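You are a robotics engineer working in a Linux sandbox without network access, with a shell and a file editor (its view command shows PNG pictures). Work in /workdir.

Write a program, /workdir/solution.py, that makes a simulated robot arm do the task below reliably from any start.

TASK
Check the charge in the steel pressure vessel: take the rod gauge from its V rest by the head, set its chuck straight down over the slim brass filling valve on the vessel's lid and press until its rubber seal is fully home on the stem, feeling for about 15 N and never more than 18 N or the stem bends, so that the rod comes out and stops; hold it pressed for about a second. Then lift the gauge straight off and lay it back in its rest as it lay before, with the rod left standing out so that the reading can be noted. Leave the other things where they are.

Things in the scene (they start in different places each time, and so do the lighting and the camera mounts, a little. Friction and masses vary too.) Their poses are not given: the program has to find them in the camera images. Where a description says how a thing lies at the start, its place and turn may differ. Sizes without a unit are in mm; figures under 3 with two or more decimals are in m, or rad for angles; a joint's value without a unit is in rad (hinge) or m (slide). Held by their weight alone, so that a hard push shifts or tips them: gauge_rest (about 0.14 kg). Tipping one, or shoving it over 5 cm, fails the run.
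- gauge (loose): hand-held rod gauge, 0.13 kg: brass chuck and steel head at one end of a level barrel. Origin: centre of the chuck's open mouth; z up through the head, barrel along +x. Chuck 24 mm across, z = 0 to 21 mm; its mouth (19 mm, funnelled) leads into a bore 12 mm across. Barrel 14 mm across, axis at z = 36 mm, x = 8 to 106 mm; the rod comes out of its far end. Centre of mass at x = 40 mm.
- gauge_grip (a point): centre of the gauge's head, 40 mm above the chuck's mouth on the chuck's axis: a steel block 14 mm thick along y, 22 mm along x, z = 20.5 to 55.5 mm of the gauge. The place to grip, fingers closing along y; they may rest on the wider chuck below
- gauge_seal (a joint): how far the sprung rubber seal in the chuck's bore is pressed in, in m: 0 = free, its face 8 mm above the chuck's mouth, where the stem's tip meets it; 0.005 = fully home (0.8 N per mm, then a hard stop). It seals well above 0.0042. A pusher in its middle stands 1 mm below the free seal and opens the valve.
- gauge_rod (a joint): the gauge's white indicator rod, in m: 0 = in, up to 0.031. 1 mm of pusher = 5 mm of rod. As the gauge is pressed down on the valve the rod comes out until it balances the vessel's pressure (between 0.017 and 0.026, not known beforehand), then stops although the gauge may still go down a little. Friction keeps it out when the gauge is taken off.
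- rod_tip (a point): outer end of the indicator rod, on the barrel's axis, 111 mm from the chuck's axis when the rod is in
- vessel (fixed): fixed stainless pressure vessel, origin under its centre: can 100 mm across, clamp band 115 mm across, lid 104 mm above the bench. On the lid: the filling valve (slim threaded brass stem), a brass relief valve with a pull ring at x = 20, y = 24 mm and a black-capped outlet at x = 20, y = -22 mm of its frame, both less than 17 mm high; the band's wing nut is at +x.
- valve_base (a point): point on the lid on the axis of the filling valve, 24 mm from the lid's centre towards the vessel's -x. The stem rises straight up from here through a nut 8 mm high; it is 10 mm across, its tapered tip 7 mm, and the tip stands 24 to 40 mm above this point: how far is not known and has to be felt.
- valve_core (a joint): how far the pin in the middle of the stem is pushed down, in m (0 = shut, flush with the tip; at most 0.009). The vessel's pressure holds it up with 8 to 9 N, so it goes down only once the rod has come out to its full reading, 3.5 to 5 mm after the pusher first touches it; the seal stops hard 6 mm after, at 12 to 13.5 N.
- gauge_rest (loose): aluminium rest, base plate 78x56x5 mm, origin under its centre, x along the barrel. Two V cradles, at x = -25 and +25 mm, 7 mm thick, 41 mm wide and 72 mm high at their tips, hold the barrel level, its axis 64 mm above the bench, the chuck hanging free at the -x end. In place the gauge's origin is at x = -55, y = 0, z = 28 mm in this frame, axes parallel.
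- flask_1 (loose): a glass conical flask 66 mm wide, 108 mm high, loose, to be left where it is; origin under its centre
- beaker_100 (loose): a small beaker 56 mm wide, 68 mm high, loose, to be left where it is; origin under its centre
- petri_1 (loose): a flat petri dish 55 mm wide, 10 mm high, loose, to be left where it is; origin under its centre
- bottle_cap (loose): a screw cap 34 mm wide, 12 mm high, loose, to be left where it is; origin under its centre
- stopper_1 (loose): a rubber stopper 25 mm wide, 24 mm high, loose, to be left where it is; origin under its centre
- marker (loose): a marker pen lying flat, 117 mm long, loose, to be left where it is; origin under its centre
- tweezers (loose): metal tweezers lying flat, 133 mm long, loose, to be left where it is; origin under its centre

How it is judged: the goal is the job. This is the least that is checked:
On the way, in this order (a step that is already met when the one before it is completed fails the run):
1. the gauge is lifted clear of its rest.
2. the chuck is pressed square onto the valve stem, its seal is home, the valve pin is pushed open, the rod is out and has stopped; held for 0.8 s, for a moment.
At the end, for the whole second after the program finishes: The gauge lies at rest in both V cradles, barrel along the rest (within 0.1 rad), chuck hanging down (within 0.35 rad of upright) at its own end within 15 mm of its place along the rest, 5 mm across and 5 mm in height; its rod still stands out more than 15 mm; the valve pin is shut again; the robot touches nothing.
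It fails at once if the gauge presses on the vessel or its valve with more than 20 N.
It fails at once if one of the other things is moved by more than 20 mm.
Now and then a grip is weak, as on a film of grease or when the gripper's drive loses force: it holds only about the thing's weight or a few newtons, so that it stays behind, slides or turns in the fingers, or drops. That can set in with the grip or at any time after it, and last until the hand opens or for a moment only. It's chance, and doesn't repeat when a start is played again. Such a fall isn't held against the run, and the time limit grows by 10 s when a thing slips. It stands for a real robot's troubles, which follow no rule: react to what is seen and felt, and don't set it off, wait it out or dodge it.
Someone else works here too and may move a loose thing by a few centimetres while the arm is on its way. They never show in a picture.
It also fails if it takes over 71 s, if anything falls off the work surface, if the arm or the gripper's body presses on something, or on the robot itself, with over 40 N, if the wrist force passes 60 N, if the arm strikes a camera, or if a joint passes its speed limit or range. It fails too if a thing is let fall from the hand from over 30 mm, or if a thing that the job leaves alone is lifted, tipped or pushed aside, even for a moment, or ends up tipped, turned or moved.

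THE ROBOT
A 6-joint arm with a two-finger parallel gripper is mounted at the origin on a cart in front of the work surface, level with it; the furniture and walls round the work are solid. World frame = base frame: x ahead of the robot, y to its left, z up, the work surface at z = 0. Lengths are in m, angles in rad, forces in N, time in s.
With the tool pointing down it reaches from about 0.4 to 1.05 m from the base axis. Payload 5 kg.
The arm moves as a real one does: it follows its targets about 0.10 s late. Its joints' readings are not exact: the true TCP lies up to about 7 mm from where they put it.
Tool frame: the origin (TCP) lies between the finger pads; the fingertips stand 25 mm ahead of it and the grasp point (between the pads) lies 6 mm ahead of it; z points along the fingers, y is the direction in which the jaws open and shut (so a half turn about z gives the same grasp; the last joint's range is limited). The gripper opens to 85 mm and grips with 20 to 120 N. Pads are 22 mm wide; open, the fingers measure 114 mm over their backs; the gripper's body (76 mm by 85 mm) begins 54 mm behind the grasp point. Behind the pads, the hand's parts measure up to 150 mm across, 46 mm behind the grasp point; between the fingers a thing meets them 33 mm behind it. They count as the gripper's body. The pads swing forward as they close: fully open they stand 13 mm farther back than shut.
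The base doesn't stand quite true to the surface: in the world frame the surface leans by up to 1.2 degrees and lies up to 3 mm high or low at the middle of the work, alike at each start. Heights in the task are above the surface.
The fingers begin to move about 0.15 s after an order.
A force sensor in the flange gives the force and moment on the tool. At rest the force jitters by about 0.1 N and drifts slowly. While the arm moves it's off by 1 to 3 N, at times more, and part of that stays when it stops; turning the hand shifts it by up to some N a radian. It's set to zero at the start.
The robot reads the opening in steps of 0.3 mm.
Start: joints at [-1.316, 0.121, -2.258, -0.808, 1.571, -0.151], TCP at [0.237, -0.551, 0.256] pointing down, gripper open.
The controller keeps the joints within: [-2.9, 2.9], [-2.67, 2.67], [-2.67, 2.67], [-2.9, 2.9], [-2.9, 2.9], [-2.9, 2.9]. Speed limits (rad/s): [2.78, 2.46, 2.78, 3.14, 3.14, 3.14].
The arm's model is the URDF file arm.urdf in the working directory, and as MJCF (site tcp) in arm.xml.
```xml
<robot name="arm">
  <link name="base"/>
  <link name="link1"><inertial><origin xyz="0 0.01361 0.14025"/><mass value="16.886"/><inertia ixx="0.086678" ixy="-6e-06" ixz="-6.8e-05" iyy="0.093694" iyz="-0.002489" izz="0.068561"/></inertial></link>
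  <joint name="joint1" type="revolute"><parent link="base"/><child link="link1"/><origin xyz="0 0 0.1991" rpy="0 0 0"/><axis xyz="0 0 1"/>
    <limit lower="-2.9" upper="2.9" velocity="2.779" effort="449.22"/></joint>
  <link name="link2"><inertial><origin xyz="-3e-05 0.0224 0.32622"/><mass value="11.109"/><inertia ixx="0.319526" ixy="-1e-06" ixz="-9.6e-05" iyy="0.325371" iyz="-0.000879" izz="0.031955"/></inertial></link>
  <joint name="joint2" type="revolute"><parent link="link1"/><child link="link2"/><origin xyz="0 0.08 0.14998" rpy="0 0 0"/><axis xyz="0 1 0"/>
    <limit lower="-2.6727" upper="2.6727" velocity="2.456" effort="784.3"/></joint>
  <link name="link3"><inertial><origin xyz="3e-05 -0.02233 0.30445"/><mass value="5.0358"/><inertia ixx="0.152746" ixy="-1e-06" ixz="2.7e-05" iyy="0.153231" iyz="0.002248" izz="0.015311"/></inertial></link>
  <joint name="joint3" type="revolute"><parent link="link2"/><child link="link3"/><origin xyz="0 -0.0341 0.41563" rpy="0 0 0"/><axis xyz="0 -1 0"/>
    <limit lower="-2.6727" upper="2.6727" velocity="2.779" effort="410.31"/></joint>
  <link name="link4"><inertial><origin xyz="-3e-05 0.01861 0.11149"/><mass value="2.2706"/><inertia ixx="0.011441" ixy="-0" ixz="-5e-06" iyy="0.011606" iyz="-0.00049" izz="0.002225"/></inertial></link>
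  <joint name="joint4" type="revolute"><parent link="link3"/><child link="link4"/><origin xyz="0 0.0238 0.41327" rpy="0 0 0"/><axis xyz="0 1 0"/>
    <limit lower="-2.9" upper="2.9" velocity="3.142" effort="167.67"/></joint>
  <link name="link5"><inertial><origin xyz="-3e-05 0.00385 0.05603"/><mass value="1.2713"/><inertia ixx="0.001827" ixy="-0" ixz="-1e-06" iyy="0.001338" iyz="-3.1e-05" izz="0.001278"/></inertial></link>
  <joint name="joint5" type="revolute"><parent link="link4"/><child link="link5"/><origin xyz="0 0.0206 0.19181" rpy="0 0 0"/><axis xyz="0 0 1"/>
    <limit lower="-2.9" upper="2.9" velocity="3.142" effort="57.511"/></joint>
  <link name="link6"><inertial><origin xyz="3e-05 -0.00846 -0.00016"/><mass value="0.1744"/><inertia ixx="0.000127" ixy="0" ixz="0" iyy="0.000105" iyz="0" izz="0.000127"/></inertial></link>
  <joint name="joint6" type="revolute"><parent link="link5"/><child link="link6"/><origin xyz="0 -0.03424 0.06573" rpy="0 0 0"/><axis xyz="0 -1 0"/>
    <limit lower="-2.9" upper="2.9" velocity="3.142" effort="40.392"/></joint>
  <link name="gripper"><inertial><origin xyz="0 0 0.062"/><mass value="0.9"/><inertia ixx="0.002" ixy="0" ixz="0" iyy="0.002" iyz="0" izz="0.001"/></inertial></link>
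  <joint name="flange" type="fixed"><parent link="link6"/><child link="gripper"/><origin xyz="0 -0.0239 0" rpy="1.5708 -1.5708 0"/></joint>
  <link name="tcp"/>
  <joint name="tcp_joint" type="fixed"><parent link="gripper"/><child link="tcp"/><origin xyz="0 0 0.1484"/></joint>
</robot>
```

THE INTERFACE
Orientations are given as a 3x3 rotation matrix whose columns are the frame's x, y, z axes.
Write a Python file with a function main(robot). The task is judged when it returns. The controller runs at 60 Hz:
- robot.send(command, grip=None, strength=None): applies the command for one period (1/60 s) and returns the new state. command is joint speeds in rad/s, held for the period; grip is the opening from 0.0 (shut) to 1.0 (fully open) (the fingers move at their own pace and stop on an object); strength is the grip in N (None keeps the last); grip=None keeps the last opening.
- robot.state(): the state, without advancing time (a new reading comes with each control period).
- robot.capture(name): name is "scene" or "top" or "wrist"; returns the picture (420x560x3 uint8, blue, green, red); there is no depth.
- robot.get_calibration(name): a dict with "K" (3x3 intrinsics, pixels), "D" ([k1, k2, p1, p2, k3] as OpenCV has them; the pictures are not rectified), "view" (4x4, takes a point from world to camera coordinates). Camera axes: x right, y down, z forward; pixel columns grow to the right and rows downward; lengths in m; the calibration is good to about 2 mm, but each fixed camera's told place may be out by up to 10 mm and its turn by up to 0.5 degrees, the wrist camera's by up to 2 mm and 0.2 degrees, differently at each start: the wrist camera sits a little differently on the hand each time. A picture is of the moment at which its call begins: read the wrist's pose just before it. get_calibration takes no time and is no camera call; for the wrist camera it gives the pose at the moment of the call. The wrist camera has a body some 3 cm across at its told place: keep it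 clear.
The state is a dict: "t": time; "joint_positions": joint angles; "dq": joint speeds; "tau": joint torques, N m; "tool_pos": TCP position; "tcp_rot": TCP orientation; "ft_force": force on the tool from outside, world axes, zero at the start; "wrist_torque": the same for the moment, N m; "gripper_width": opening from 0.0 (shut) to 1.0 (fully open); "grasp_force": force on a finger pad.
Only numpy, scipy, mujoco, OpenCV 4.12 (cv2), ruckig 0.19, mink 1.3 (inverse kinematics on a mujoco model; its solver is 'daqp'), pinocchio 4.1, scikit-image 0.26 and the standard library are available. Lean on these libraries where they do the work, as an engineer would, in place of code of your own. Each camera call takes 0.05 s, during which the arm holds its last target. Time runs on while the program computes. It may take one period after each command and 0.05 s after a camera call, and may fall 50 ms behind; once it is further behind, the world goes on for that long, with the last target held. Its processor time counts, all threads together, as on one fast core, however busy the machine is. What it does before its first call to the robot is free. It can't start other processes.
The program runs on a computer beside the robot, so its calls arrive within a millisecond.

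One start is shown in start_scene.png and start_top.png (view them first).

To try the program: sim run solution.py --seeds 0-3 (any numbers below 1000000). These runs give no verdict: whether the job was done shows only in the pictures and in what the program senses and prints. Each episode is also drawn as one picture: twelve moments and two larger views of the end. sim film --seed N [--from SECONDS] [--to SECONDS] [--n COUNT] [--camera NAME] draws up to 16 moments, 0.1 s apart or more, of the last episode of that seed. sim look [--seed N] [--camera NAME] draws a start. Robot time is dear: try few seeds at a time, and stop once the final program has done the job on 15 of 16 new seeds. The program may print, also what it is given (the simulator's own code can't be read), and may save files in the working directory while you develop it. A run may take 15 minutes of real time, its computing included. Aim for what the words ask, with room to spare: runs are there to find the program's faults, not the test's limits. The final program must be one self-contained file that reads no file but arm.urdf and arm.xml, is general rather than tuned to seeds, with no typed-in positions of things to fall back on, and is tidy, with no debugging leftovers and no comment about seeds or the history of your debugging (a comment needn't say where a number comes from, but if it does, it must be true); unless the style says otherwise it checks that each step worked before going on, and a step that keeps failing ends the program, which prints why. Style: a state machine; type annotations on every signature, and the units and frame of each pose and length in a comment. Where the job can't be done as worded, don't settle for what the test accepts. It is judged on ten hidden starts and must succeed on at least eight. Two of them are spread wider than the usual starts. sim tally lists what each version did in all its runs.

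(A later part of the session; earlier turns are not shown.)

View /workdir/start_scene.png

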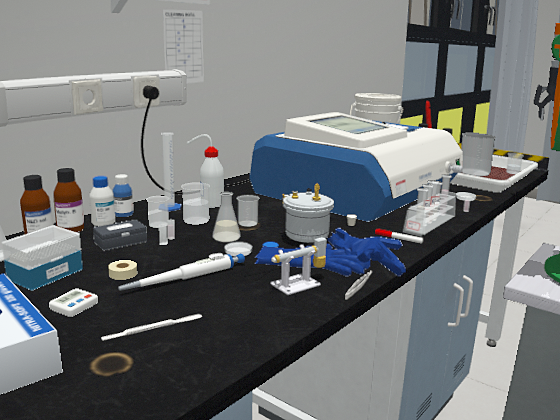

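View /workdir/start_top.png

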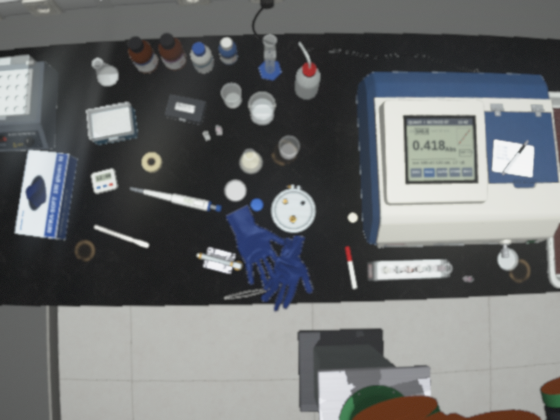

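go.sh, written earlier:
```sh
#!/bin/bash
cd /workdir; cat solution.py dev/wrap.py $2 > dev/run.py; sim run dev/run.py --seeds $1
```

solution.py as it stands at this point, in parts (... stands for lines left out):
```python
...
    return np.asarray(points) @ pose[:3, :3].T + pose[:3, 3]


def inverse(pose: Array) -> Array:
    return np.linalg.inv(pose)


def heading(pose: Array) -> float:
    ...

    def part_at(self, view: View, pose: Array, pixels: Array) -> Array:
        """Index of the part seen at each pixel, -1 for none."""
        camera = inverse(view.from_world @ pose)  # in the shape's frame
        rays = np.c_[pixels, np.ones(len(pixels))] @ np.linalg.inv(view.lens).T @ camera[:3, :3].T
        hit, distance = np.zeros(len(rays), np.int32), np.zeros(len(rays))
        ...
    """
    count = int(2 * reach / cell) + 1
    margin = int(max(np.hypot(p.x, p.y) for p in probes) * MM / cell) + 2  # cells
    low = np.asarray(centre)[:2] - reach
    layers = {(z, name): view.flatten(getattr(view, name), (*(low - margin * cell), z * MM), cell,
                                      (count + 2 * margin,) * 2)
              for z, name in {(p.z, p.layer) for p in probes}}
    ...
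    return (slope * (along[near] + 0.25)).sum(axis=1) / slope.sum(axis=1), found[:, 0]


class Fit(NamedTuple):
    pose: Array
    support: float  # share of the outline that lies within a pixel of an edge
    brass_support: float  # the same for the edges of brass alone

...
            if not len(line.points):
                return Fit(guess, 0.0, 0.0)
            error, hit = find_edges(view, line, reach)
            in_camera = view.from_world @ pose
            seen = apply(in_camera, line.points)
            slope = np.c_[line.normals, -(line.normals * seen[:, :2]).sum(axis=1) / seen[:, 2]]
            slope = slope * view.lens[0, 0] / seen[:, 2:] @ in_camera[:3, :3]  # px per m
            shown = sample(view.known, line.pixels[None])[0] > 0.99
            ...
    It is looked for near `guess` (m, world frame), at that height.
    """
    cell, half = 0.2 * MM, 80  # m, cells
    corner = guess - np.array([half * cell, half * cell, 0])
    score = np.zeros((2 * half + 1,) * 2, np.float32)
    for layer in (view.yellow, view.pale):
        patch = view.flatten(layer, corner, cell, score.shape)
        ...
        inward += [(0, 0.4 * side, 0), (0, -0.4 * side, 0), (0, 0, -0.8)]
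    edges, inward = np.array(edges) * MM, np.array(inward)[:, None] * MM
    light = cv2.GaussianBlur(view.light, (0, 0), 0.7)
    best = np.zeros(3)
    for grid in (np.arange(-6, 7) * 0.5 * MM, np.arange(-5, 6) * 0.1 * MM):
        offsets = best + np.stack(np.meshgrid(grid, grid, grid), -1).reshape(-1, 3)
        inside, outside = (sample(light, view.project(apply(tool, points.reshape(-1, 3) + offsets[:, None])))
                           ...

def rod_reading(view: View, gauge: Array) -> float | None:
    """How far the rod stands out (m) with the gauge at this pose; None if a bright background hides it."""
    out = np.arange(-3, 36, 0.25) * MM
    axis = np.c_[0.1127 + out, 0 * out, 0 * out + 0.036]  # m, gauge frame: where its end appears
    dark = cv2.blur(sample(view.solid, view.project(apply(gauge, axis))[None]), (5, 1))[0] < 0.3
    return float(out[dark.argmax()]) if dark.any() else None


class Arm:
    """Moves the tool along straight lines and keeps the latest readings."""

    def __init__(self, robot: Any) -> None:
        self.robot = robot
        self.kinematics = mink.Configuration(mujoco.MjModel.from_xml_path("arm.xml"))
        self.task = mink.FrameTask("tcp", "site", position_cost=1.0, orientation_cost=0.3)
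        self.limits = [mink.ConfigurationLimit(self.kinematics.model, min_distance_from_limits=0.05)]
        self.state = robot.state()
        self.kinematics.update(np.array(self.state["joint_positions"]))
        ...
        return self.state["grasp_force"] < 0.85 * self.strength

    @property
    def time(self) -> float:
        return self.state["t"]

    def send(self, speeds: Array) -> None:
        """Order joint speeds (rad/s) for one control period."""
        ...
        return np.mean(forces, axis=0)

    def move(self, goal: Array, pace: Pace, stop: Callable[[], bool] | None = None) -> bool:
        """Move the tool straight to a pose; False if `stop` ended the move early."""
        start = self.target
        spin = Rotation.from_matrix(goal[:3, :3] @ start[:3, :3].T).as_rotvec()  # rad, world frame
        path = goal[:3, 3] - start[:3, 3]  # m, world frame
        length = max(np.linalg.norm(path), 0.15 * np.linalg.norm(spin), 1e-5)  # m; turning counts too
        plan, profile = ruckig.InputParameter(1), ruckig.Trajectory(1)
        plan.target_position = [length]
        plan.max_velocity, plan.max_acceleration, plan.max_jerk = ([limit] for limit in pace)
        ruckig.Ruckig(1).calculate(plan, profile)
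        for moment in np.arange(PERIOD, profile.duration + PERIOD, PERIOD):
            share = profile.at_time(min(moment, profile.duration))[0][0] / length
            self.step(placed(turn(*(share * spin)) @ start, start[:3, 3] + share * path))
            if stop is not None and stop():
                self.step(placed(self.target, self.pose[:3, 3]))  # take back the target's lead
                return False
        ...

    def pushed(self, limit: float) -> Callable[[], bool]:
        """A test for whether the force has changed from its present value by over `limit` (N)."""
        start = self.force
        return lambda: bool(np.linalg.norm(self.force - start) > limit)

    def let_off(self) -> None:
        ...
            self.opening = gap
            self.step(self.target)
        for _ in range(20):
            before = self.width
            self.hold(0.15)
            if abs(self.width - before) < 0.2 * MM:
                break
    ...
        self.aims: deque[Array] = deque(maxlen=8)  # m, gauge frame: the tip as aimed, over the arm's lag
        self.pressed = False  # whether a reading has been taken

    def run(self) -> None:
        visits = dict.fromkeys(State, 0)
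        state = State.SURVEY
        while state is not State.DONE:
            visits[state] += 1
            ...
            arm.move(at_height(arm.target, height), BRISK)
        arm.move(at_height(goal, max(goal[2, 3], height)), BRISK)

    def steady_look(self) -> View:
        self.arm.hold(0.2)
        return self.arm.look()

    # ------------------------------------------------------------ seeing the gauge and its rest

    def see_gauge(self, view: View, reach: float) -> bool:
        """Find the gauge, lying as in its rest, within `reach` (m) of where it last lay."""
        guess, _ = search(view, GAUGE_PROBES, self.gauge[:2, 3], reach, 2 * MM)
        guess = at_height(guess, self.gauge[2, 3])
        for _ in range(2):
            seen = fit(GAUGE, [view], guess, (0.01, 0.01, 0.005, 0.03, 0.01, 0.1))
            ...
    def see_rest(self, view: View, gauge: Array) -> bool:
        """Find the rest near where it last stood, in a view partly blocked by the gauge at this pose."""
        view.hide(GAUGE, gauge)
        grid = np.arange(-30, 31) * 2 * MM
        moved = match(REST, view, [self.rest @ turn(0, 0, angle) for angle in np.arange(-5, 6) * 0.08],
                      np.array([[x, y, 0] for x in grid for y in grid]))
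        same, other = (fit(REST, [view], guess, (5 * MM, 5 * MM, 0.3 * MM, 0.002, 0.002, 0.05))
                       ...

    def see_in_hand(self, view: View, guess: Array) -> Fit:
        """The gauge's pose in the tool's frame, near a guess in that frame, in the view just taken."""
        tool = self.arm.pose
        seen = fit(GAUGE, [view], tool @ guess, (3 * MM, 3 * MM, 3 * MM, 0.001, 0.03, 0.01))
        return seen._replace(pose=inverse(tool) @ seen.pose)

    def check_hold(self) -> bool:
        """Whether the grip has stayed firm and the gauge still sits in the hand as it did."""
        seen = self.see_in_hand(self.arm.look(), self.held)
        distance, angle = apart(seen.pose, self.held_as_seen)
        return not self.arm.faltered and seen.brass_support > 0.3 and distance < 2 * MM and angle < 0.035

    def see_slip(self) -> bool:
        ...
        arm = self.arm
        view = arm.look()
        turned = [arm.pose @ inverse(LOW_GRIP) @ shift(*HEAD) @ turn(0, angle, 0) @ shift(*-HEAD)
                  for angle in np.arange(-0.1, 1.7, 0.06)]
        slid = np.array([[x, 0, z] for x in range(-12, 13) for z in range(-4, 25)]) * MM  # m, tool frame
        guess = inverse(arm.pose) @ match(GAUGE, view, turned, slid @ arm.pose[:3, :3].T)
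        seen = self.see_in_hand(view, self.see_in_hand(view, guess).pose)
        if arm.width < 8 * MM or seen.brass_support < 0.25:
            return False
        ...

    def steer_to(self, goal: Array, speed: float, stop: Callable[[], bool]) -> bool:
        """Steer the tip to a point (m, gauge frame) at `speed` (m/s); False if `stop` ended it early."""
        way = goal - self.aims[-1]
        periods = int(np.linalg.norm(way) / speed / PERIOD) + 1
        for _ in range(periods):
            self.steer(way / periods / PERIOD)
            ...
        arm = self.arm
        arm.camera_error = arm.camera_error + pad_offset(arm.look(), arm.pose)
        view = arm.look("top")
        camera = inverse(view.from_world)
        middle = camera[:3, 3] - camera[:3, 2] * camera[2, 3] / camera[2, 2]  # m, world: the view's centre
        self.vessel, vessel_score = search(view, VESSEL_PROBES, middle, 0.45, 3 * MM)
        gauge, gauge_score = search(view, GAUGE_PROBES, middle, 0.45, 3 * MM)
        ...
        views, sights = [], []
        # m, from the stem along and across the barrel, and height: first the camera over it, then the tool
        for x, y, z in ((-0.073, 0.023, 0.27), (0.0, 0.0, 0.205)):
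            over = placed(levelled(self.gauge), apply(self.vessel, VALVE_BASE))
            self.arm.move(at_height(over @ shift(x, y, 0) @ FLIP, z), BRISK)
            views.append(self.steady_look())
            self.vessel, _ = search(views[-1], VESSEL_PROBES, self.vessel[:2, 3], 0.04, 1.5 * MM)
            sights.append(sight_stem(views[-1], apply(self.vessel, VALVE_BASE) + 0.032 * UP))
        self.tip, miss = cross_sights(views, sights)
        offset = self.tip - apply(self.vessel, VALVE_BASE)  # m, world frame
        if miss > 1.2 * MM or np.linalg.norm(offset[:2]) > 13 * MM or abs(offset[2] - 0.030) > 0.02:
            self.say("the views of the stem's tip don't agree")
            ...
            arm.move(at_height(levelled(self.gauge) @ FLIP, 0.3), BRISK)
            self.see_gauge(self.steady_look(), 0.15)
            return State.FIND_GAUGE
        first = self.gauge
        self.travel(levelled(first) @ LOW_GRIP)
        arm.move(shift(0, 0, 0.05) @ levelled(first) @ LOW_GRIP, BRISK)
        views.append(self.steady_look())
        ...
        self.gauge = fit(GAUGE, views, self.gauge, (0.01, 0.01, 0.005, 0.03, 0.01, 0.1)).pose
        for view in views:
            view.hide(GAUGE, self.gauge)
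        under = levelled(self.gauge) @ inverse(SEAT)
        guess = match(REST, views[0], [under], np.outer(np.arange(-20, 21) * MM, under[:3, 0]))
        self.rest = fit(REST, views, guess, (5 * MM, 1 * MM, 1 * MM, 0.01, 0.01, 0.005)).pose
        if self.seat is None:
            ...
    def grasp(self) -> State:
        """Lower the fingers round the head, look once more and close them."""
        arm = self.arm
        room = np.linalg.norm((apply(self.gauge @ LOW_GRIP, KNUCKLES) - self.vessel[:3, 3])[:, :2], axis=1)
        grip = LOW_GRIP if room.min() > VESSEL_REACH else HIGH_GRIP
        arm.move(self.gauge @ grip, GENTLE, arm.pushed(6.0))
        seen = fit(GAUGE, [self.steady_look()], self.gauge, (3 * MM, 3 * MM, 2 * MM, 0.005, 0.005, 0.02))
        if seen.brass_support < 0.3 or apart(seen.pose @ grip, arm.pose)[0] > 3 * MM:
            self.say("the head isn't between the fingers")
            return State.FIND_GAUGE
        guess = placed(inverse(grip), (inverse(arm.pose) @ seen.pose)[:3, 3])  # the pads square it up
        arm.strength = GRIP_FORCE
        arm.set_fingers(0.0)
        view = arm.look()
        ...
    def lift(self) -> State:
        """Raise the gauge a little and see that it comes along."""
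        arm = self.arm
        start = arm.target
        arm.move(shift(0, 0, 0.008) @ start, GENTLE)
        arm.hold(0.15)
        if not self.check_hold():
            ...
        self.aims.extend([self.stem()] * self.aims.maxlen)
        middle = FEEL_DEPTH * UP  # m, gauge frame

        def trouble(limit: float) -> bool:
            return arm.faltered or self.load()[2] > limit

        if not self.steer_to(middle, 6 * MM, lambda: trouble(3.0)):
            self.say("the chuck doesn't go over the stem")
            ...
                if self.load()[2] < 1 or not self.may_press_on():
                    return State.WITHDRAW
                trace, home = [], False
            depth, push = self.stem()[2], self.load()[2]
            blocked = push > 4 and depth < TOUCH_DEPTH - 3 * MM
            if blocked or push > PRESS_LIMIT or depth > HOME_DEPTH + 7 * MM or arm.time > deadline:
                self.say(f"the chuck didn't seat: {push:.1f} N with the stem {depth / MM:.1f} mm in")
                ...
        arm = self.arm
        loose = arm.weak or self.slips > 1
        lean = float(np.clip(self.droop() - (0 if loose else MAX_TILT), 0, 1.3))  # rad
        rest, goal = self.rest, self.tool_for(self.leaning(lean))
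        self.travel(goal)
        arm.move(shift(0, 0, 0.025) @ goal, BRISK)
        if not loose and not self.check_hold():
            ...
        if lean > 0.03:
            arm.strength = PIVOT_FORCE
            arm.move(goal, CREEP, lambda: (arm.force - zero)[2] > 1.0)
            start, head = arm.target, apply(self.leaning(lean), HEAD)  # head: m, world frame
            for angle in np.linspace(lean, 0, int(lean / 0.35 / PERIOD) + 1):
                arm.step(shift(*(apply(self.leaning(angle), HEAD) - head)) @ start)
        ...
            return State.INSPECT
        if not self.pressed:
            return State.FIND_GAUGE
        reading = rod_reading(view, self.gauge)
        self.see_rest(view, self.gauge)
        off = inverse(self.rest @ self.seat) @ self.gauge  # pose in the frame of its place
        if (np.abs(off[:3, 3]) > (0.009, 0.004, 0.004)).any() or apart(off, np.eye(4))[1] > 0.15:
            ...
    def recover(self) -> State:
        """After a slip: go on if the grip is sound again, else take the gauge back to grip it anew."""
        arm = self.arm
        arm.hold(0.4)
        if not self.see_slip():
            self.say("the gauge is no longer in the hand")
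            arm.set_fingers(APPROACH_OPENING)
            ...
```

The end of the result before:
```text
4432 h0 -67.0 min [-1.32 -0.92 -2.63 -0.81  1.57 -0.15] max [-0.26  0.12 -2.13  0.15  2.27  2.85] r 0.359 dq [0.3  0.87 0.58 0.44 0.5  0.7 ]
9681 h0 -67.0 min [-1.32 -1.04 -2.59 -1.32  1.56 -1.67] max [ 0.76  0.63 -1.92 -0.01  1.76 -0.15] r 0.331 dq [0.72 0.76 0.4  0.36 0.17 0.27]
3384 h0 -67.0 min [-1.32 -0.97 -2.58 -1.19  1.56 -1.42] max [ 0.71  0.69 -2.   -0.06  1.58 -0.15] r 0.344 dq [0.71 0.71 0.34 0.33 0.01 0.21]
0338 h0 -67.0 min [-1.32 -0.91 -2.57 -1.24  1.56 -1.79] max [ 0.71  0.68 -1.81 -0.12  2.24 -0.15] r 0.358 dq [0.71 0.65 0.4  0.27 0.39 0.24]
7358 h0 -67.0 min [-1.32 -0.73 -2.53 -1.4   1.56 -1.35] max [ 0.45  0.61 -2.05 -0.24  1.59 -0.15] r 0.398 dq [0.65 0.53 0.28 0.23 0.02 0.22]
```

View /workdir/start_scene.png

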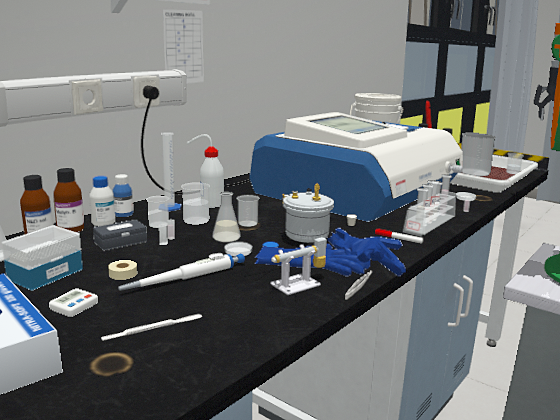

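```bash
cd /workdir && python - <<'E'
s=open('solution.py').read()
def rep(a,b,n=1):
    global s
    assert s.count(a)==n,(a,s.count(a))
    s=s.replace(a,b)
rep('''        """Move the tool straight to a pose; False if `stop` ended the move early."""
        start = self.target
        spin = Rotation.from_matrix(goal[:3, :3] @ start[:3, :3].T).as_rotvec()  # rad, world frame
        path = goal[:3, 3] - start[:3, 3]  # m, world frame
        length = max(np.linalg.norm(path), 0.15 * np.linalg.norm(spin), 1e-5)  # m; turning counts too
''','''        """Move the tool to a pose; False if `stop` ended the move early.

        The path is a swing about the base's axis with a straight move laid over it, so that it
        keeps off the base and the last joint turns the short way.
        """
        start = self.target
        swing = np.arctan2(goal[1, 3], goal[0, 3]) - np.arctan2(start[1, 3], start[0, 3])  # rad
        unswung = turn(0, 0, -swing) @ goal  # pose
        spin = Rotation.from_matrix(unswung[:3, :3] @ start[:3, :3].T).as_rotvec()  # rad, world frame
        path = unswung[:3, 3] - start[:3, 3]  # m, world frame
        distance, angle = apart(start, goal)
        length = max(distance, 0.15 * angle, 1e-5)  # m; turning counts too
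''')
rep('''            self.step(placed(turn(*(share * spin)) @ start, start[:3, 3] + share * path))
''','''            self.step(turn(0, 0, share * swing)
                      @ placed(turn(*(share * spin)) @ start, start[:3, 3] + share * path))
''')
rep('"""Moves the tool along straight lines and keeps the latest readings."""','"""Moves the tool and keeps the latest readings."""')
open('solution.py','w').write(s)
E
dev/go.sh 49 dev/h.py
```

```text
seed 49: stopped at 71.00 s: out of time (71.0 s, 1.4 s of it while the program computed)
  peaks (forces smoothed over 0.04 s; joint_speed as a share of its limit): {'wrist_N': 13.37, 'joint_speed': 0.48}
  printed:
    tag 4432
      3.4 s     [survey] [1.1 0.8 0.5]
      6.1 s     [find_valve] [495.4 257.4 136.2]
      9.6 s     [find_gauge] [631.7, 271.8, 21.6, 1.1, 0.6, 115.0][-57.8, -0.0, 29.1, 0.1, 0.5, -0.0]
     11.7 s     [grasp] [0.1, 0.1, 48.7, 0.0, -0.0, -0.3]
     22.2 s     [centre] [496.5 256.7 136.2]
     22.2 s     << weak
     24.6 s  the gauge slipped; it now droops by 0.05 rad in the hand
     24.6 s     [press] [ 0.91  0.1  11.18]
     27.8 s  the gauge slipped; it now droops by 0.84 rad in the hand
     27.8 s     [recover] [-33.3, -0.3, 38.7, 0.1, -48.0, -0.1]
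     30.3 s     [find_rest] [606.7, 324.3, -7.7, 0.9, 0.1, 115.2]
     38.1 s     >> weak over
     39.7 s  the head isn't between the fingers
     39.7 s     [grasp] [-33.3, -0.3, 38.7, 0.1, -48.0, -0.1]
     44.6 s     [find_gauge] [629.8, 275.9, 21.8, 1.3, 0.8, 115.2][-47.6, 0.3, 29.0, 0.4, 0.7, -0.1]
     46.6 s     [grasp] [0.1, 0.2, 58.3, 0.0, -0.0, -0.4]
     58.3 s     [centre] [496.6 256.6 136.9]
     69.0 s  seal home, held at 14.9 N (at most 14.9 N)
     69.0 s     [press] [-1.000e-02  3.200e-01  1.441e+01]
seed 49 drawn, picture: /workdir/pics/film_38_49.png
1 run
```

```bash
cd /workdir && cat > dev/reach.py <<'E'
import sys; sys.path.insert(0,'.')
from solution import *
class R:
    def __init__(s):
        s.m=mujoco.MjModel.from_xml_path('arm.xml'); s.d=mujoco.MjData(s.m); s.d.qpos[:]=[-1.316,0.121,-2.258,-0.808,1.571,-0.151]; s.Q=[]
    def state(s):
        mujoco.mj_kinematics(s.m,s.d); return dict(t=0,joint_positions=s.d.qpos.copy(),tool_pos=s.d.site_xpos[0].copy(),tcp_rot=s.d.site_xmat[0].reshape(3,3).copy(),ft_force=np.zeros(3),grasp_force=0,gripper_width=1)
    def send(s,c,**k): s.d.qpos[:]+=c/60; s.Q.append(np.r_[s.d.qpos,c/JOINT_SPEEDS]); return s.state()
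np.set_printoptions(precision=2,suppress=True,linewidth=200)
for gx,gy,h,vx,vy in [(.37,.06,90,.36,.58),(.40,.07,90,.72,.1),(.40,.15,60,.38,.12),(.72,.5,140,.36,.2),(.36,.5,40,.72,.58),(.45,.07,140,.72,.58),(.6,.2,160,.5,.4),(.6,.2,10,.5,.4)]:
    r=R(); a=Arm(r); g=shift(gx,gy,.025)@turn(0,0,np.radians(h)); v=placed(g,(vx,vy,0)); e=[]
    for T,p in [(at_height(a.target,.36),FAST),(at_height(v@FLIP,.36),FAST),(at_height(v@shift(-.073,.023,0)@FLIP,.27),BRISK),(at_height(v@FLIP,.205),BRISK),(at_height(g@shift(.02,.08,0)@FLIP,.21),BRISK),(at_height(g@FLIP,.21),BRISK),(g@LOW_GRIP,BRISK)]:
        a.move(T,p); a.hold(.2); e.append(apart(a.pose,T)[0]*1e3+apart(a.pose,T)[1]*100)
    Q=np.array(r.Q); print((gx,gy,h,vx,vy),np.array(e).round(),Q[:,:6].min(0),Q[:,:6].max(0),np.abs(Q[:,6:]).max().round(2))
E
python dev/reach.py
```

```text
(0.37, 0.06, 90, 0.36, 0.58) [ 0.  0.  0.  0. 88. 54. 83.] [-1.32 -0.68 -2.62 -1.46  1.54 -1.62] [ 0.88  0.54 -1.93 -0.15  1.57 -0.15] 0.56
(0.4, 0.07, 90, 0.72, 0.1) [ 0.  0.  0.  0. 74. 38. 56.] [-1.32 -0.53 -2.62 -1.56  1.55 -1.66] [ 0.04  0.58 -1.81 -0.33  1.57 -0.15] 0.54
(0.4, 0.15, 60, 0.38, 0.12) [ 0.  0. 45. 43. 42. 26. 37.] [-1.32 -0.79 -2.62 -1.6   1.56 -1.1 ] [ 0.34  0.59 -2.13 -0.15  1.57 -0.15] 0.52
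(0.72, 0.5, 140, 0.36, 0.2) [ 0.  0.  7. 36.  0.  0.  0.] [-1.32 -0.66 -2.62 -1.02  1.56 -2.33] [ 0.5   0.96 -1.46 -0.27  1.57 -0.15] 0.59
(0.36, 0.5, 40, 0.72, 0.58) [0. 0. 0. 0. 0. 0. 0.] [-1.32 -0.07 -2.26 -1.32  1.57 -0.15] [ 0.92  0.84 -1.14 -0.26  1.57  0.22] 0.39
(0.45, 0.07, 140, 0.72, 0.58) [ 0.  0.  0.  0. 49.  8. 11.] [-1.32 -0.32 -2.62 -1.64  1.56 -2.6 ] [ 0.58  0.84 -1.14 -0.26  1.57 -0.15] 0.47
(0.6, 0.2, 160, 0.5, 0.4) [0. 0. 0. 0. 0. 0. 0.] [-1.32 -0.07 -2.37 -1.29  1.57 -2.72] [ 0.53  0.66 -2.04 -0.5   1.57 -0.15] 0.48
(0.6, 0.2, 10, 0.5, 0.4) [0. 0. 0. 0. 0. 0. 0.] [-1.32 -0.07 -2.27 -1.29  1.57 -0.15] [ 0.61  0.66 -2.04 -0.5   1.57  0.44] 0.47
```

```bash
cd /workdir && python - <<'E'
import numpy as np
o=np.load('dev/clr.npy'); np.set_printoptions(precision=0,suppress=True,linewidth=200)
rg=np.hypot(o[:,9],o[:,10]); h=np.radians(o[:,6]); rv=np.hypot(o[:,7]-24*np.cos(h),o[:,8]-24*np.sin(h))
for r in (rg,rv): i=np.argsort(r)[:8]; print(r[i],o[i,1], np.sort(r)[-3:])
print(np.sort(o[:,5]))
E
```

```text
[483. 499. 505. 511. 513. 515. 519. 520.] [65. 38. 33. 63. 70. 69. 67. 15.] [681. 698. 719.]
[511. 512. 521. 523. 523. 525. 528. 528.] [48. 60.  9.  1. 77. 73. 19. 71.] [682. 694. 714.]
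[ 65.  70.  70.  70.  70.  70.  70.  70.  70.  70.  75.  75.  75.  75.  75.  75.  75.  75.  75.  75.  75.  75.  75.  80.  80.  80.  80.  80.  85.  85.  85.  85.  85.  85.  85.  85.  85.  85.  90.
  90.  90.  90.  90.  90.  95.  95.  95.  95.  95. 100. 100. 100. 100. 100. 105. 105. 105. 105. 105. 105. 105. 105. 105. 105. 105. 110. 110. 110. 110. 110. 110. 110. 110. 110. 110. 110. 115. 115.
 115. 120.]
```

```bash
cd /workdir && python - <<'E'
s=open('solution.py').read()
def rep(a,b,n=1):
    global s
    assert s.count(a)==n,(a,s.count(a))
    s=s.replace(a,b)
rep("min_distance_from_limits=0.05","min_distance_from_limits=0.035")
rep('''def inverse(pose: Array) -> Array:
''','''def inverse(pose: Array) -> Array:
    """The parent frame's pose in the pose's own frame."""
''')
rep("        start = self.target\n        swing","        start = self.target  # pose\n        swing")
rep("        distance, angle = apart(start, goal)\n","        distance, angle = apart(start, goal)  # m, rad\n")
rep('''        start = self.force
''','''        start = self.force  # N, world frame
''')
rep("            before = self.width\n","            before = self.width  # m\n")
rep('''    def time(self) -> float:
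''','''    def time(self) -> float:
        """The robot's clock (s)."""
''')
rep("        camera = inverse(view.from_world @ pose)  # in the shape's frame","        camera = inverse(view.from_world @ pose)  # pose in the shape's frame")
rep("        low = np.asarray(centre)[:2] - reach\n".lstrip(),"low = np.asarray(centre)[:2] - reach  # m, world x and y\n")
rep("            in_camera = view.from_world @ pose\n","            in_camera = view.from_world @ pose  # pose in the camera's frame\n")
rep("            seen = apply(in_camera, line.points)\n","            seen = apply(in_camera, line.points)  # m, camera frame\n")
rep("    corner = guess - np.array([half * cell, half * cell, 0])\n","    corner = guess - np.array([half * cell, half * cell, 0])  # m, world frame\n")
rep("    best = np.zeros(3)\n","    best = np.zeros(3)  # m, tool frame\n")
rep("    out = np.arange(-3, 36, 0.25) * MM\n","    out = np.arange(-3, 36, 0.25) * MM  # m along the barrel\n")
rep('''class Fit(NamedTuple):
    pose: Array
''','''class Fit(NamedTuple):
    pose: Array  # world frame, unless said otherwise
''')
rep('''    def run(self) -> None:
''','''    def run(self) -> None:
        """Go from state to state until the job is done or one of them has been entered too often."""
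''')
rep('''    def steady_look(self) -> View:
''','''    def steady_look(self) -> View:
        """A wrist picture, taken once the arm has caught up with its target."""
''')
rep('''        guess, _ = search(view, GAUGE_PROBES, self.gauge[:2, 3], reach, 2 * MM)
''','''        guess, _ = search(view, GAUGE_PROBES, self.gauge[:2, 3], reach, 2 * MM)  # pose
''')
rep("        grid = np.arange(-30, 31) * 2 * MM\n","        grid = np.arange(-30, 31) * 2 * MM  # m, world x and y\n")
rep("        tool = self.arm.pose\n","        tool = self.arm.pose  # pose\n")
rep("        distance, angle = apart(seen.pose, self.held_as_seen)\n","        distance, angle = apart(seen.pose, self.held_as_seen)  # m, rad\n")
rep("                  for angle in np.arange(-0.1, 1.7, 0.06)]\n","                  for angle in np.arange(-0.1, 1.7, 0.06)]  # poses the gauge may have turned to\n")
rep("match(GAUGE, view, turned, slid @ arm.pose[:3, :3].T)\n","match(GAUGE, view, turned, slid @ arm.pose[:3, :3].T)  # pose, tool frame\n")
rep("        way = goal - self.aims[-1]\n","        way = goal - self.aims[-1]  # m, gauge frame\n")
rep("        camera = inverse(view.from_world)\n        middle","        camera = inverse(view.from_world)  # pose\n        middle")
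rep("apply(self.vessel, VALVE_BASE))\n            self.arm.move","apply(self.vessel, VALVE_BASE))  # pose\n            self.arm.move")
rep("        self.tip, miss = cross_sights(views, sights)\n","        self.tip, miss = cross_sights(views, sights)  # miss: m\n")
rep("        first = self.gauge\n","        first = self.gauge  # pose\n")
rep("        under = levelled(self.gauge) @ inverse(SEAT)\n","        under = levelled(self.gauge) @ inverse(SEAT)  # pose the rest would have\n")
rep('''        room = np.linalg.norm((apply(self.gauge @ LOW_GRIP, KNUCKLES) - self.vessel[:3, 3])[:, :2], axis=1)
        grip = LOW_GRIP if room.min() > VESSEL_REACH else HIGH_GRIP
''','''        knuckles = apply(inverse(self.vessel) @ self.gauge @ LOW_GRIP, KNUCKLES)  # m, vessel frame
        grip = LOW_GRIP if np.hypot(*knuckles[:, :2].T).min() > VESSEL_REACH else HIGH_GRIP
''')
rep("        guess = placed(inverse(grip), (inverse(arm.pose) @ seen.pose)[:3, 3])  # the pads square it up\n",
    "        guess = placed(inverse(grip), (inverse(arm.pose) @ seen.pose)[:3, 3])  # tool frame; the pads square it\n")
rep("        start = arm.target\n        arm.move(shift(0, 0, 0.008)","        start = arm.target  # pose\n        arm.move(shift(0, 0, 0.008)")
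rep('''        def trouble(limit: float) -> bool:
''','''        def trouble(limit: float) -> bool:
            """Whether the grip has faltered or the stem pushes with over `limit` (N)."""
''')
rep("            depth, push = self.stem()[2], self.load()[2]\n","            depth, push = self.stem()[2], self.load()[2]  # m and N, gauge frame\n")
rep("        rest, goal = self.rest, self.tool_for(self.leaning(lean))\n","        rest, goal = self.rest, self.tool_for(self.leaning(lean))  # poses\n")
rep("apply(self.leaning(lean), HEAD)  # head: m, world frame","apply(self.leaning(lean), HEAD)  # pose; m, world frame")
rep("        reading = rod_reading(view, self.gauge)\n","        reading = rod_reading(view, self.gauge)  # m\n")
rep("        arm.hold(0.4)\n        if not self.see_slip()","        arm.hold(0.4)  # so that the arm is still for the picture\n        if not self.see_slip()")
open('solution.py','w').write(s)
E
awk 'length>115' solution.py; sed -n '/^FLIP/,$p' solution.py | sed -n '1,30p;185,460p'
```

```text
FLIP = turn(np.pi, 0, 0)  # a level frame turned to point down, x kept
# Poses of the tool in the gauge's frame. In the low grip the fingertips stand just over the chuck's
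# shoulder, which keeps the gauge from turning or sliding far if the grip weakens. In the high grip
# the fingers' knuckles stay above the lid of a vessel that stands close by.
LOW_GRIP = shift(0, 0, 0.0485) @ FLIP
HIGH_GRIP = shift(0, 0, 0.058) @ FLIP
KNUCKLES = np.array([[0, -0.046, -0.026], [0, 0.046, -0.026]])  # m, tool frame, at the approach opening
VESSEL_REACH = 0.08  # m from its axis: band and wing nut, with a margin
HEAD = np.array([0, 0, 0.040])  # m, gauge frame
APPROACH_OPENING = 0.028  # m; narrow, as the vessel may stand close by
GRIP_FORCE = 80.0  # N
PIVOT_FORCE = 20.0  # N: a grip in which a cradle can turn the gauge
MAX_TILT = 0.35  # rad: how far the hand may lean to make up for a gauge that has turned in it
SWING_HEIGHT = 0.36  # m, world frame: the tool, well over all that stands on the bench
CLEAR_HEIGHT = 0.16  # m, world frame: over the vessel's stem and the glassware
PRESS_FORCE = 15.0  # N
PRESS_LIMIT = 17.3  # N: let off at once above this
HOLD_TIME = 1.1  # s
# Depths are m, gauge frame: how far the stem's tip is above the chuck's mouth.
FEEL_DEPTH = 0.0055  # in the funnel, short of the pusher
TOUCH_DEPTH = 0.007  # at the pusher
HOME_DEPTH = 0.013  # with the seal on its hard stop
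FUNNEL_SLOPE = 0.6  # m of sideways play lost per m of depth
TRIES = 5  # how often a state may be entered


class Failure(Exception):
    """The job can't go on; the message says why."""


        way = goal - self.aims[-1]  # m, gauge frame
        periods = int(np.linalg.norm(way) / speed / PERIOD) + 1
        for _ in range(periods):
            self.steer(way / periods / PERIOD)
            if stop():
                return False
        return True

    def slide(self, speed: float) -> None:
        """Go down the stem's axis at `speed` (m/s) for one period, giving way to sideways force."""
        give = 0.8 * MM * beyond(self.load()[:2], 0.5)  # m/s, gauge frame
        back = np.clip(3.0 * beyond(self.stem()[:2], 0.25 * MM), -1.5 * MM, 1.5 * MM)  # m/s, gauge frame
        self.nudge([*(-give - back), speed])

    def square(self) -> bool:
        """Whether the chuck's axis lies along the stem."""
        return bool((self.arm.pose @ self.held)[:3, 2] @ self.rest[:3, 2] > np.cos(0.045))

    def may_press_on(self) -> bool:
        """After a slip on the stem: whether the gauge has come to rest square and firmly held."""
        self.arm.hold(0.3)
        return not self.arm.weak and self.see_slip() and self.square()

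    # ------------------------------------------------------------ the states

    def survey(self) -> State:
        """Find the vessel and the gauge roughly, from above, and swing the hand over the bench."""
        arm = self.arm
        arm.camera_error = arm.camera_error + pad_offset(arm.look(), arm.pose)
        view = arm.look("top")
        camera = inverse(view.from_world)  # pose
        middle = camera[:3, 3] - camera[:3, 2] * camera[2, 3] / camera[2, 2]  # m, world: the view's centre
        self.vessel, vessel_score = search(view, VESSEL_PROBES, middle, 0.45, 3 * MM)
        gauge, gauge_score = search(view, GAUGE_PROBES, middle, 0.45, 3 * MM)
        if vessel_score < 0.55 or gauge_score < 0.7:
            self.say("the vessel or the gauge doesn't show in the top picture")
            return State.SURVEY
        self.gauge = at_height(gauge, SEAT[2, 3])
        arm.move(at_height(arm.target, SWING_HEIGHT), FAST)
        arm.move(placed(gauge @ FLIP, (*self.vessel[:2, 3], SWING_HEIGHT)), FAST)
        return State.FIND_VALVE

    def find_valve(self) -> State:
        """Triangulate the stem's tip, with the hand turned as it will be for pressing."""
        views, sights = [], []
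        # m, from the stem along and across the barrel, and height: first the camera over it, then the tool
        for x, y, z in ((-0.073, 0.023, 0.27), (0.0, 0.0, 0.205)):
            over = placed(levelled(self.gauge), apply(self.vessel, VALVE_BASE))  # pose
            self.arm.move(at_height(over @ shift(x, y, 0) @ FLIP, z), BRISK)
            views.append(self.steady_look())
            self.vessel, _ = search(views[-1], VESSEL_PROBES, self.vessel[:2, 3], 0.04, 1.5 * MM)
            sights.append(sight_stem(views[-1], apply(self.vessel, VALVE_BASE) + 0.032 * UP))
        self.tip, miss = cross_sights(views, sights)  # miss: m
        offset = self.tip - apply(self.vessel, VALVE_BASE)  # m, world frame
        if miss > 1.2 * MM or np.linalg.norm(offset[:2]) > 13 * MM or abs(offset[2] - 0.030) > 0.02:
            self.say("the views of the stem's tip don't agree")
            return State.FIND_VALVE
        return State.FIND_GAUGE

    def find_gauge(self) -> State:
        """Measure the gauge and its rest from the side and from just over the head."""
        arm = self.arm
        arm.opening, self.held = APPROACH_OPENING, inverse(LOW_GRIP)
        self.travel(levelled(self.gauge) @ shift(0.02, 0.08, 0) @ FLIP)
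        views = [self.steady_look()]
        if not self.see_gauge(views[0], 0.08):
            self.say("the gauge isn't where it was seen: looking from higher up")
            arm.move(at_height(levelled(self.gauge) @ FLIP, 0.3), BRISK)
            self.see_gauge(self.steady_look(), 0.15)
            return State.FIND_GAUGE
        first = self.gauge  # pose
        self.travel(levelled(first) @ LOW_GRIP)
        arm.move(shift(0, 0, 0.05) @ levelled(first) @ LOW_GRIP, BRISK)
        views.append(self.steady_look())
        if not self.see_gauge(views[1], 0.06) or apart(self.gauge, first)[0] > 5 * MM:
            self.say("the gauge has been moved")
            return State.FIND_GAUGE
        self.gauge = fit(GAUGE, views, self.gauge, (0.01, 0.01, 0.005, 0.03, 0.01, 0.1)).pose
        for view in views:
            view.hide(GAUGE, self.gauge)
        under = levelled(self.gauge) @ inverse(SEAT)  # pose the rest would have
        guess = match(REST, views[0], [under], np.outer(np.arange(-20, 21) * MM, under[:3, 0]))
        self.rest = fit(REST, views, guess, (5 * MM, 1 * MM, 1 * MM, 0.01, 0.01, 0.005)).pose
        if self.seat is None:
            self.seat = shift((inverse(self.rest) @ self.gauge)[0, 3], 0, SEAT[2, 3])
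        return State.GRASP

    def grasp(self) -> State:
        """Lower the fingers round the head, look once more and close them."""
        arm = self.arm
        knuckles = apply(inverse(self.vessel) @ self.gauge @ LOW_GRIP, KNUCKLES)  # m, vessel frame
        grip = LOW_GRIP if np.hypot(*knuckles[:, :2].T).min() > VESSEL_REACH else HIGH_GRIP
        arm.move(self.gauge @ grip, GENTLE, arm.pushed(6.0))
        seen = fit(GAUGE, [self.steady_look()], self.gauge, (3 * MM, 3 * MM, 2 * MM, 0.005, 0.005, 0.02))
        if seen.brass_support < 0.3 or apart(seen.pose @ grip, arm.pose)[0] > 3 * MM:
            self.say("the head isn't between the fingers")
            return State.FIND_GAUGE
        guess = placed(inverse(grip), (inverse(arm.pose) @ seen.pose)[:3, 3])  # tool frame; the pads square it
        arm.strength = GRIP_FORCE
        arm.set_fingers(0.0)
        view = arm.look()
        seen = fit(GAUGE, [view], arm.pose @ guess, (3 * MM, 3 * MM, 1 * MM, 0.0003, 0.003, 0.01))
        if not 0.011 < arm.width < 0.016 or arm.weak or seen.brass_support < 0.3:
            self.say("the fingers haven't a firm hold of the head")
            arm.set_fingers(APPROACH_OPENING)
            return State.GRASP
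        self.held = inverse(arm.pose) @ seen.pose
        self.held_as_seen = self.see_in_hand(view, self.held).pose
        self.slips, arm.faltered = 0, False
        return State.LIFT

    def lift(self) -> State:
        """Raise the gauge a little and see that it comes along."""
        arm = self.arm
        start = arm.target  # pose
        arm.move(shift(0, 0, 0.008) @ start, GENTLE)
        arm.hold(0.15)
        if not self.check_hold():
            self.say("the gauge stayed behind or turned: setting it down to grip it anew")
            arm.move(start, CREEP, arm.pushed(2.0))
            arm.set_fingers(APPROACH_OPENING)
            return State.GRASP
        return State.FIND_REST if self.pressed else State.CARRY

    def carry(self) -> State:
        """Bring the chuck to just over the stem."""
        arm = self.arm
        self.travel(self.over_stem(-0.006))
        if not self.check_hold():
            return State.RECOVER
        arm.move(self.over_stem(-0.006), GENTLE, lambda: arm.faltered)
        arm.hold(0.2)
        return State.CENTRE if self.check_hold() else State.RECOVER

    def centre(self) -> State:
        """Lower the chuck's funnel over the stem's tip and feel its wall on four sides for the true axis."""
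        arm = self.arm
        self.tare = arm.hold(0.25)
        self.aims.extend([self.stem()] * self.aims.maxlen)
        middle = FEEL_DEPTH * UP  # m, gauge frame

        def trouble(limit: float) -> bool:
            """Whether the grip has faltered or the stem pushes with over `limit` (N)."""
            return arm.faltered or self.load()[2] > limit

        if not self.steer_to(middle, 6 * MM, lambda: trouble(3.0)):
            self.say("the chuck doesn't go over the stem")
            return State.WITHDRAW
        walls = []  # mm, gauge frame: the tip where it met the wall
        for way in np.c_[circle(1, 4), np.zeros(4)]:
            self.steer_to(middle + 1.5 * MM * way, 9 * MM, lambda: arm.faltered)
            missed = self.steer_to(middle + 7 * MM * way, 4 * MM,
                                   lambda: trouble(8.0) or self.load() @ way > 1.2)
            if missed or trouble(8.0):
                self.say("the funnel's wall can't be felt")
                return State.WITHDRAW
            walls.append(self.stem() / MM)
        walls = np.array(walls)
        cone = least_squares(
            lambda p: np.hypot(*(walls[:, :2] - p[:2]).T) + FUNNEL_SLOPE * walls[:, 2] - p[2], [0, 0, 6])
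        offset = np.r_[cone.x[:2], 0] * MM  # m, gauge frame: of the true axis
        self.tip = self.tip - self.rest[:3, :3] @ offset
        self.aims.extend([self.aims[-1] - offset] * self.aims.maxlen)
        self.steer_to(middle, 8 * MM, lambda: arm.faltered)
        for _ in range(25):
            self.steer(np.zeros(3))
        return State.PRESS if self.check_hold() and np.abs(cone.fun).max() < 0.6 else State.WITHDRAW

    def press(self) -> State:
        """Feel down the stem until the seal meets its hard stop, and hold the set force there."""
        arm = self.arm
        trace: list[tuple[float, float]] = []  # depth (m) and push (N)
        home, held_for, deadline, next_look = False, 0.0, arm.time + 20.0, arm.time + 2.0
        while held_for < HOLD_TIME:
            if arm.time > next_look and not home:  # a greasy grip slides at full pad force
                arm.faltered, next_look = not self.check_hold(), arm.time + 1.0
            if arm.faltered:
                if self.load()[2] < 1 or not self.may_press_on():
                    return State.WITHDRAW
                trace, home = [], False
            depth, push = self.stem()[2], self.load()[2]  # m and N, gauge frame
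            blocked = push > 4 and depth < TOUCH_DEPTH - 3 * MM
            if blocked or push > PRESS_LIMIT or depth > HOME_DEPTH + 7 * MM or arm.time > deadline:
                self.say(f"the chuck didn't seat: {push:.1f} N with the stem {depth / MM:.1f} mm in")
                return State.WITHDRAW
            if push > 3 and not self.tip_felt:
                self.tip, self.tip_felt = self.tip + (TOUCH_DEPTH - depth) * self.rest[:3, 2], True
                continue
            # The springs give under 2 N per mm: a step in force with hardly any travel is the hard stop.
            trace.append((depth, push))
            earlier = [force for at, force in trace if 0.15 * MM < depth - at < 0.4 * MM]
            home = push > 11 and (home or (depth > HOME_DEPTH - 1.5 * MM and bool(earlier)
                                           and push > np.mean(earlier) + 1.0))
            if home:  # only ever onward: reversing the joints here would jolt the force upward
                self.nudge(UP * np.clip(0.15 * MM * (PRESS_FORCE - 0.2 - push), 0, 0.25 * MM))
            elif not self.tip_felt:
                self.steer(UP * 3 * MM)
            elif depth < HOME_DEPTH:
                self.slide(np.interp(depth, (HOME_DEPTH - 2.5 * MM, HOME_DEPTH), (3 * MM, 0.3 * MM)))
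            else:
                self.nudge(UP * 0.3 * MM)
            held_for = held_for + PERIOD if home and push > PRESS_FORCE - 1 else 0.0
        self.pressed = self.check_hold() or (self.see_slip() and self.square())
        self.say(f"seal home, held at {push:.1f} N (at most {max(force for _, force in trace):.1f} N)"
                 + ("" if self.pressed else ", but the chuck wasn't square"))
        return State.WITHDRAW

    def withdraw(self) -> State:
        """Lift the gauge straight off the stem."""
        arm = self.arm
        arm.let_off()
        deadline = arm.time + 6.0
        while self.stem()[2] > 0 and arm.time < deadline:
            self.slide(-np.interp(self.stem()[2], (6 * MM, 9 * MM), (14 * MM, 4 * MM)))
        arm.move(shift(*(0.01 * self.rest[:3, 2])) @ arm.target, GENTLE)
        if not self.check_hold():
            return State.RECOVER
        return State.FIND_REST if self.pressed else State.CARRY

    def find_rest(self) -> State:
        """Look for the rest afresh, past the held gauge, in case it has been moved."""
        arm = self.arm
        self.travel(levelled(self.rest) @ shift(-0.04, 0.075, 0) @ FLIP)
        if not self.see_rest(self.steady_look(), arm.pose @ self.held):
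            self.say("the rest isn't in sight: looking from its other side")
            self.travel(levelled(self.rest) @ shift(-0.04, -0.075, 0) @ FLIP)
            if not self.see_rest(self.steady_look(), arm.pose @ self.held):
                return State.FIND_REST
        return State.LAY

    def leaning(self, angle: float) -> Array:
        """The gauge's pose with its barrel on the far cradle and its head raised by `angle` (rad)."""
        edge = np.array([0.0285 - self.seat[0, 3], 0, 0.036])  # m, gauge frame: the axis over the cradle's edge
        rise = 0.007 * (np.hypot(1, 1 / np.cos(angle)) - np.sqrt(2))  # m: a sloping barrel sits higher in a V
        return self.rest @ self.seat @ shift(*(edge + rise * UP)) @ turn(0, angle, 0) @ shift(*-edge)

    def lay(self) -> State:
        """Lower the barrel into the cradles until they bear it, and let go.

        A gauge that droops more than the hand may make up for goes on the far cradle first,
        which turns it level in a light grip as the head comes down.
        """
        arm = self.arm
        loose = arm.weak or self.slips > 1
        lean = float(np.clip(self.droop() - (0 if loose else MAX_TILT), 0, 1.3))  # rad
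        rest, goal = self.rest, self.tool_for(self.leaning(lean))  # poses
        self.travel(goal)
        arm.move(shift(0, 0, 0.025) @ goal, BRISK)
        if not loose and not self.check_hold():
            return State.RECOVER
        if self.see_rest(arm.look(), arm.pose @ self.held) and apart(self.rest, rest)[0] > 4 * MM:
            self.say("the rest has been moved")
            return State.FIND_REST
        early = not arm.move(shift(0, 0, 0.004) @ goal, GENTLE, arm.pushed(3.0))
        arm.hold(0.2)
        if not loose and not self.check_hold():
            return State.RECOVER
        if early:
            self.say("the gauge met something on its way down")
            return State.FIND_REST
        zero = arm.hold(0.15)  # N, world frame
        if lean > 0.03:
            arm.strength = PIVOT_FORCE
            arm.move(goal, CREEP, lambda: (arm.force - zero)[2] > 1.0)
            start, head = arm.target, apply(self.leaning(lean), HEAD)  # pose; m, world frame
            for angle in np.linspace(lean, 0, int(lean / 0.35 / PERIOD) + 1):
                arm.step(shift(*(apply(self.leaning(angle), HEAD) - head)) @ start)
        elif arm.move(shift(0, 0, -0.005) @ goal, CREEP, lambda: (arm.force - zero)[2] > 1.0) and not loose:
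            self.say("the cradles can't be felt")
            return State.FIND_REST if self.check_hold() else State.RECOVER
        arm.set_fingers(APPROACH_OPENING)
        self.gauge = self.rest @ self.seat
        return State.INSPECT if self.pressed else State.GRASP

    def inspect(self) -> State:
        """Draw back and see that the gauge lies in its place with the rod out."""
```

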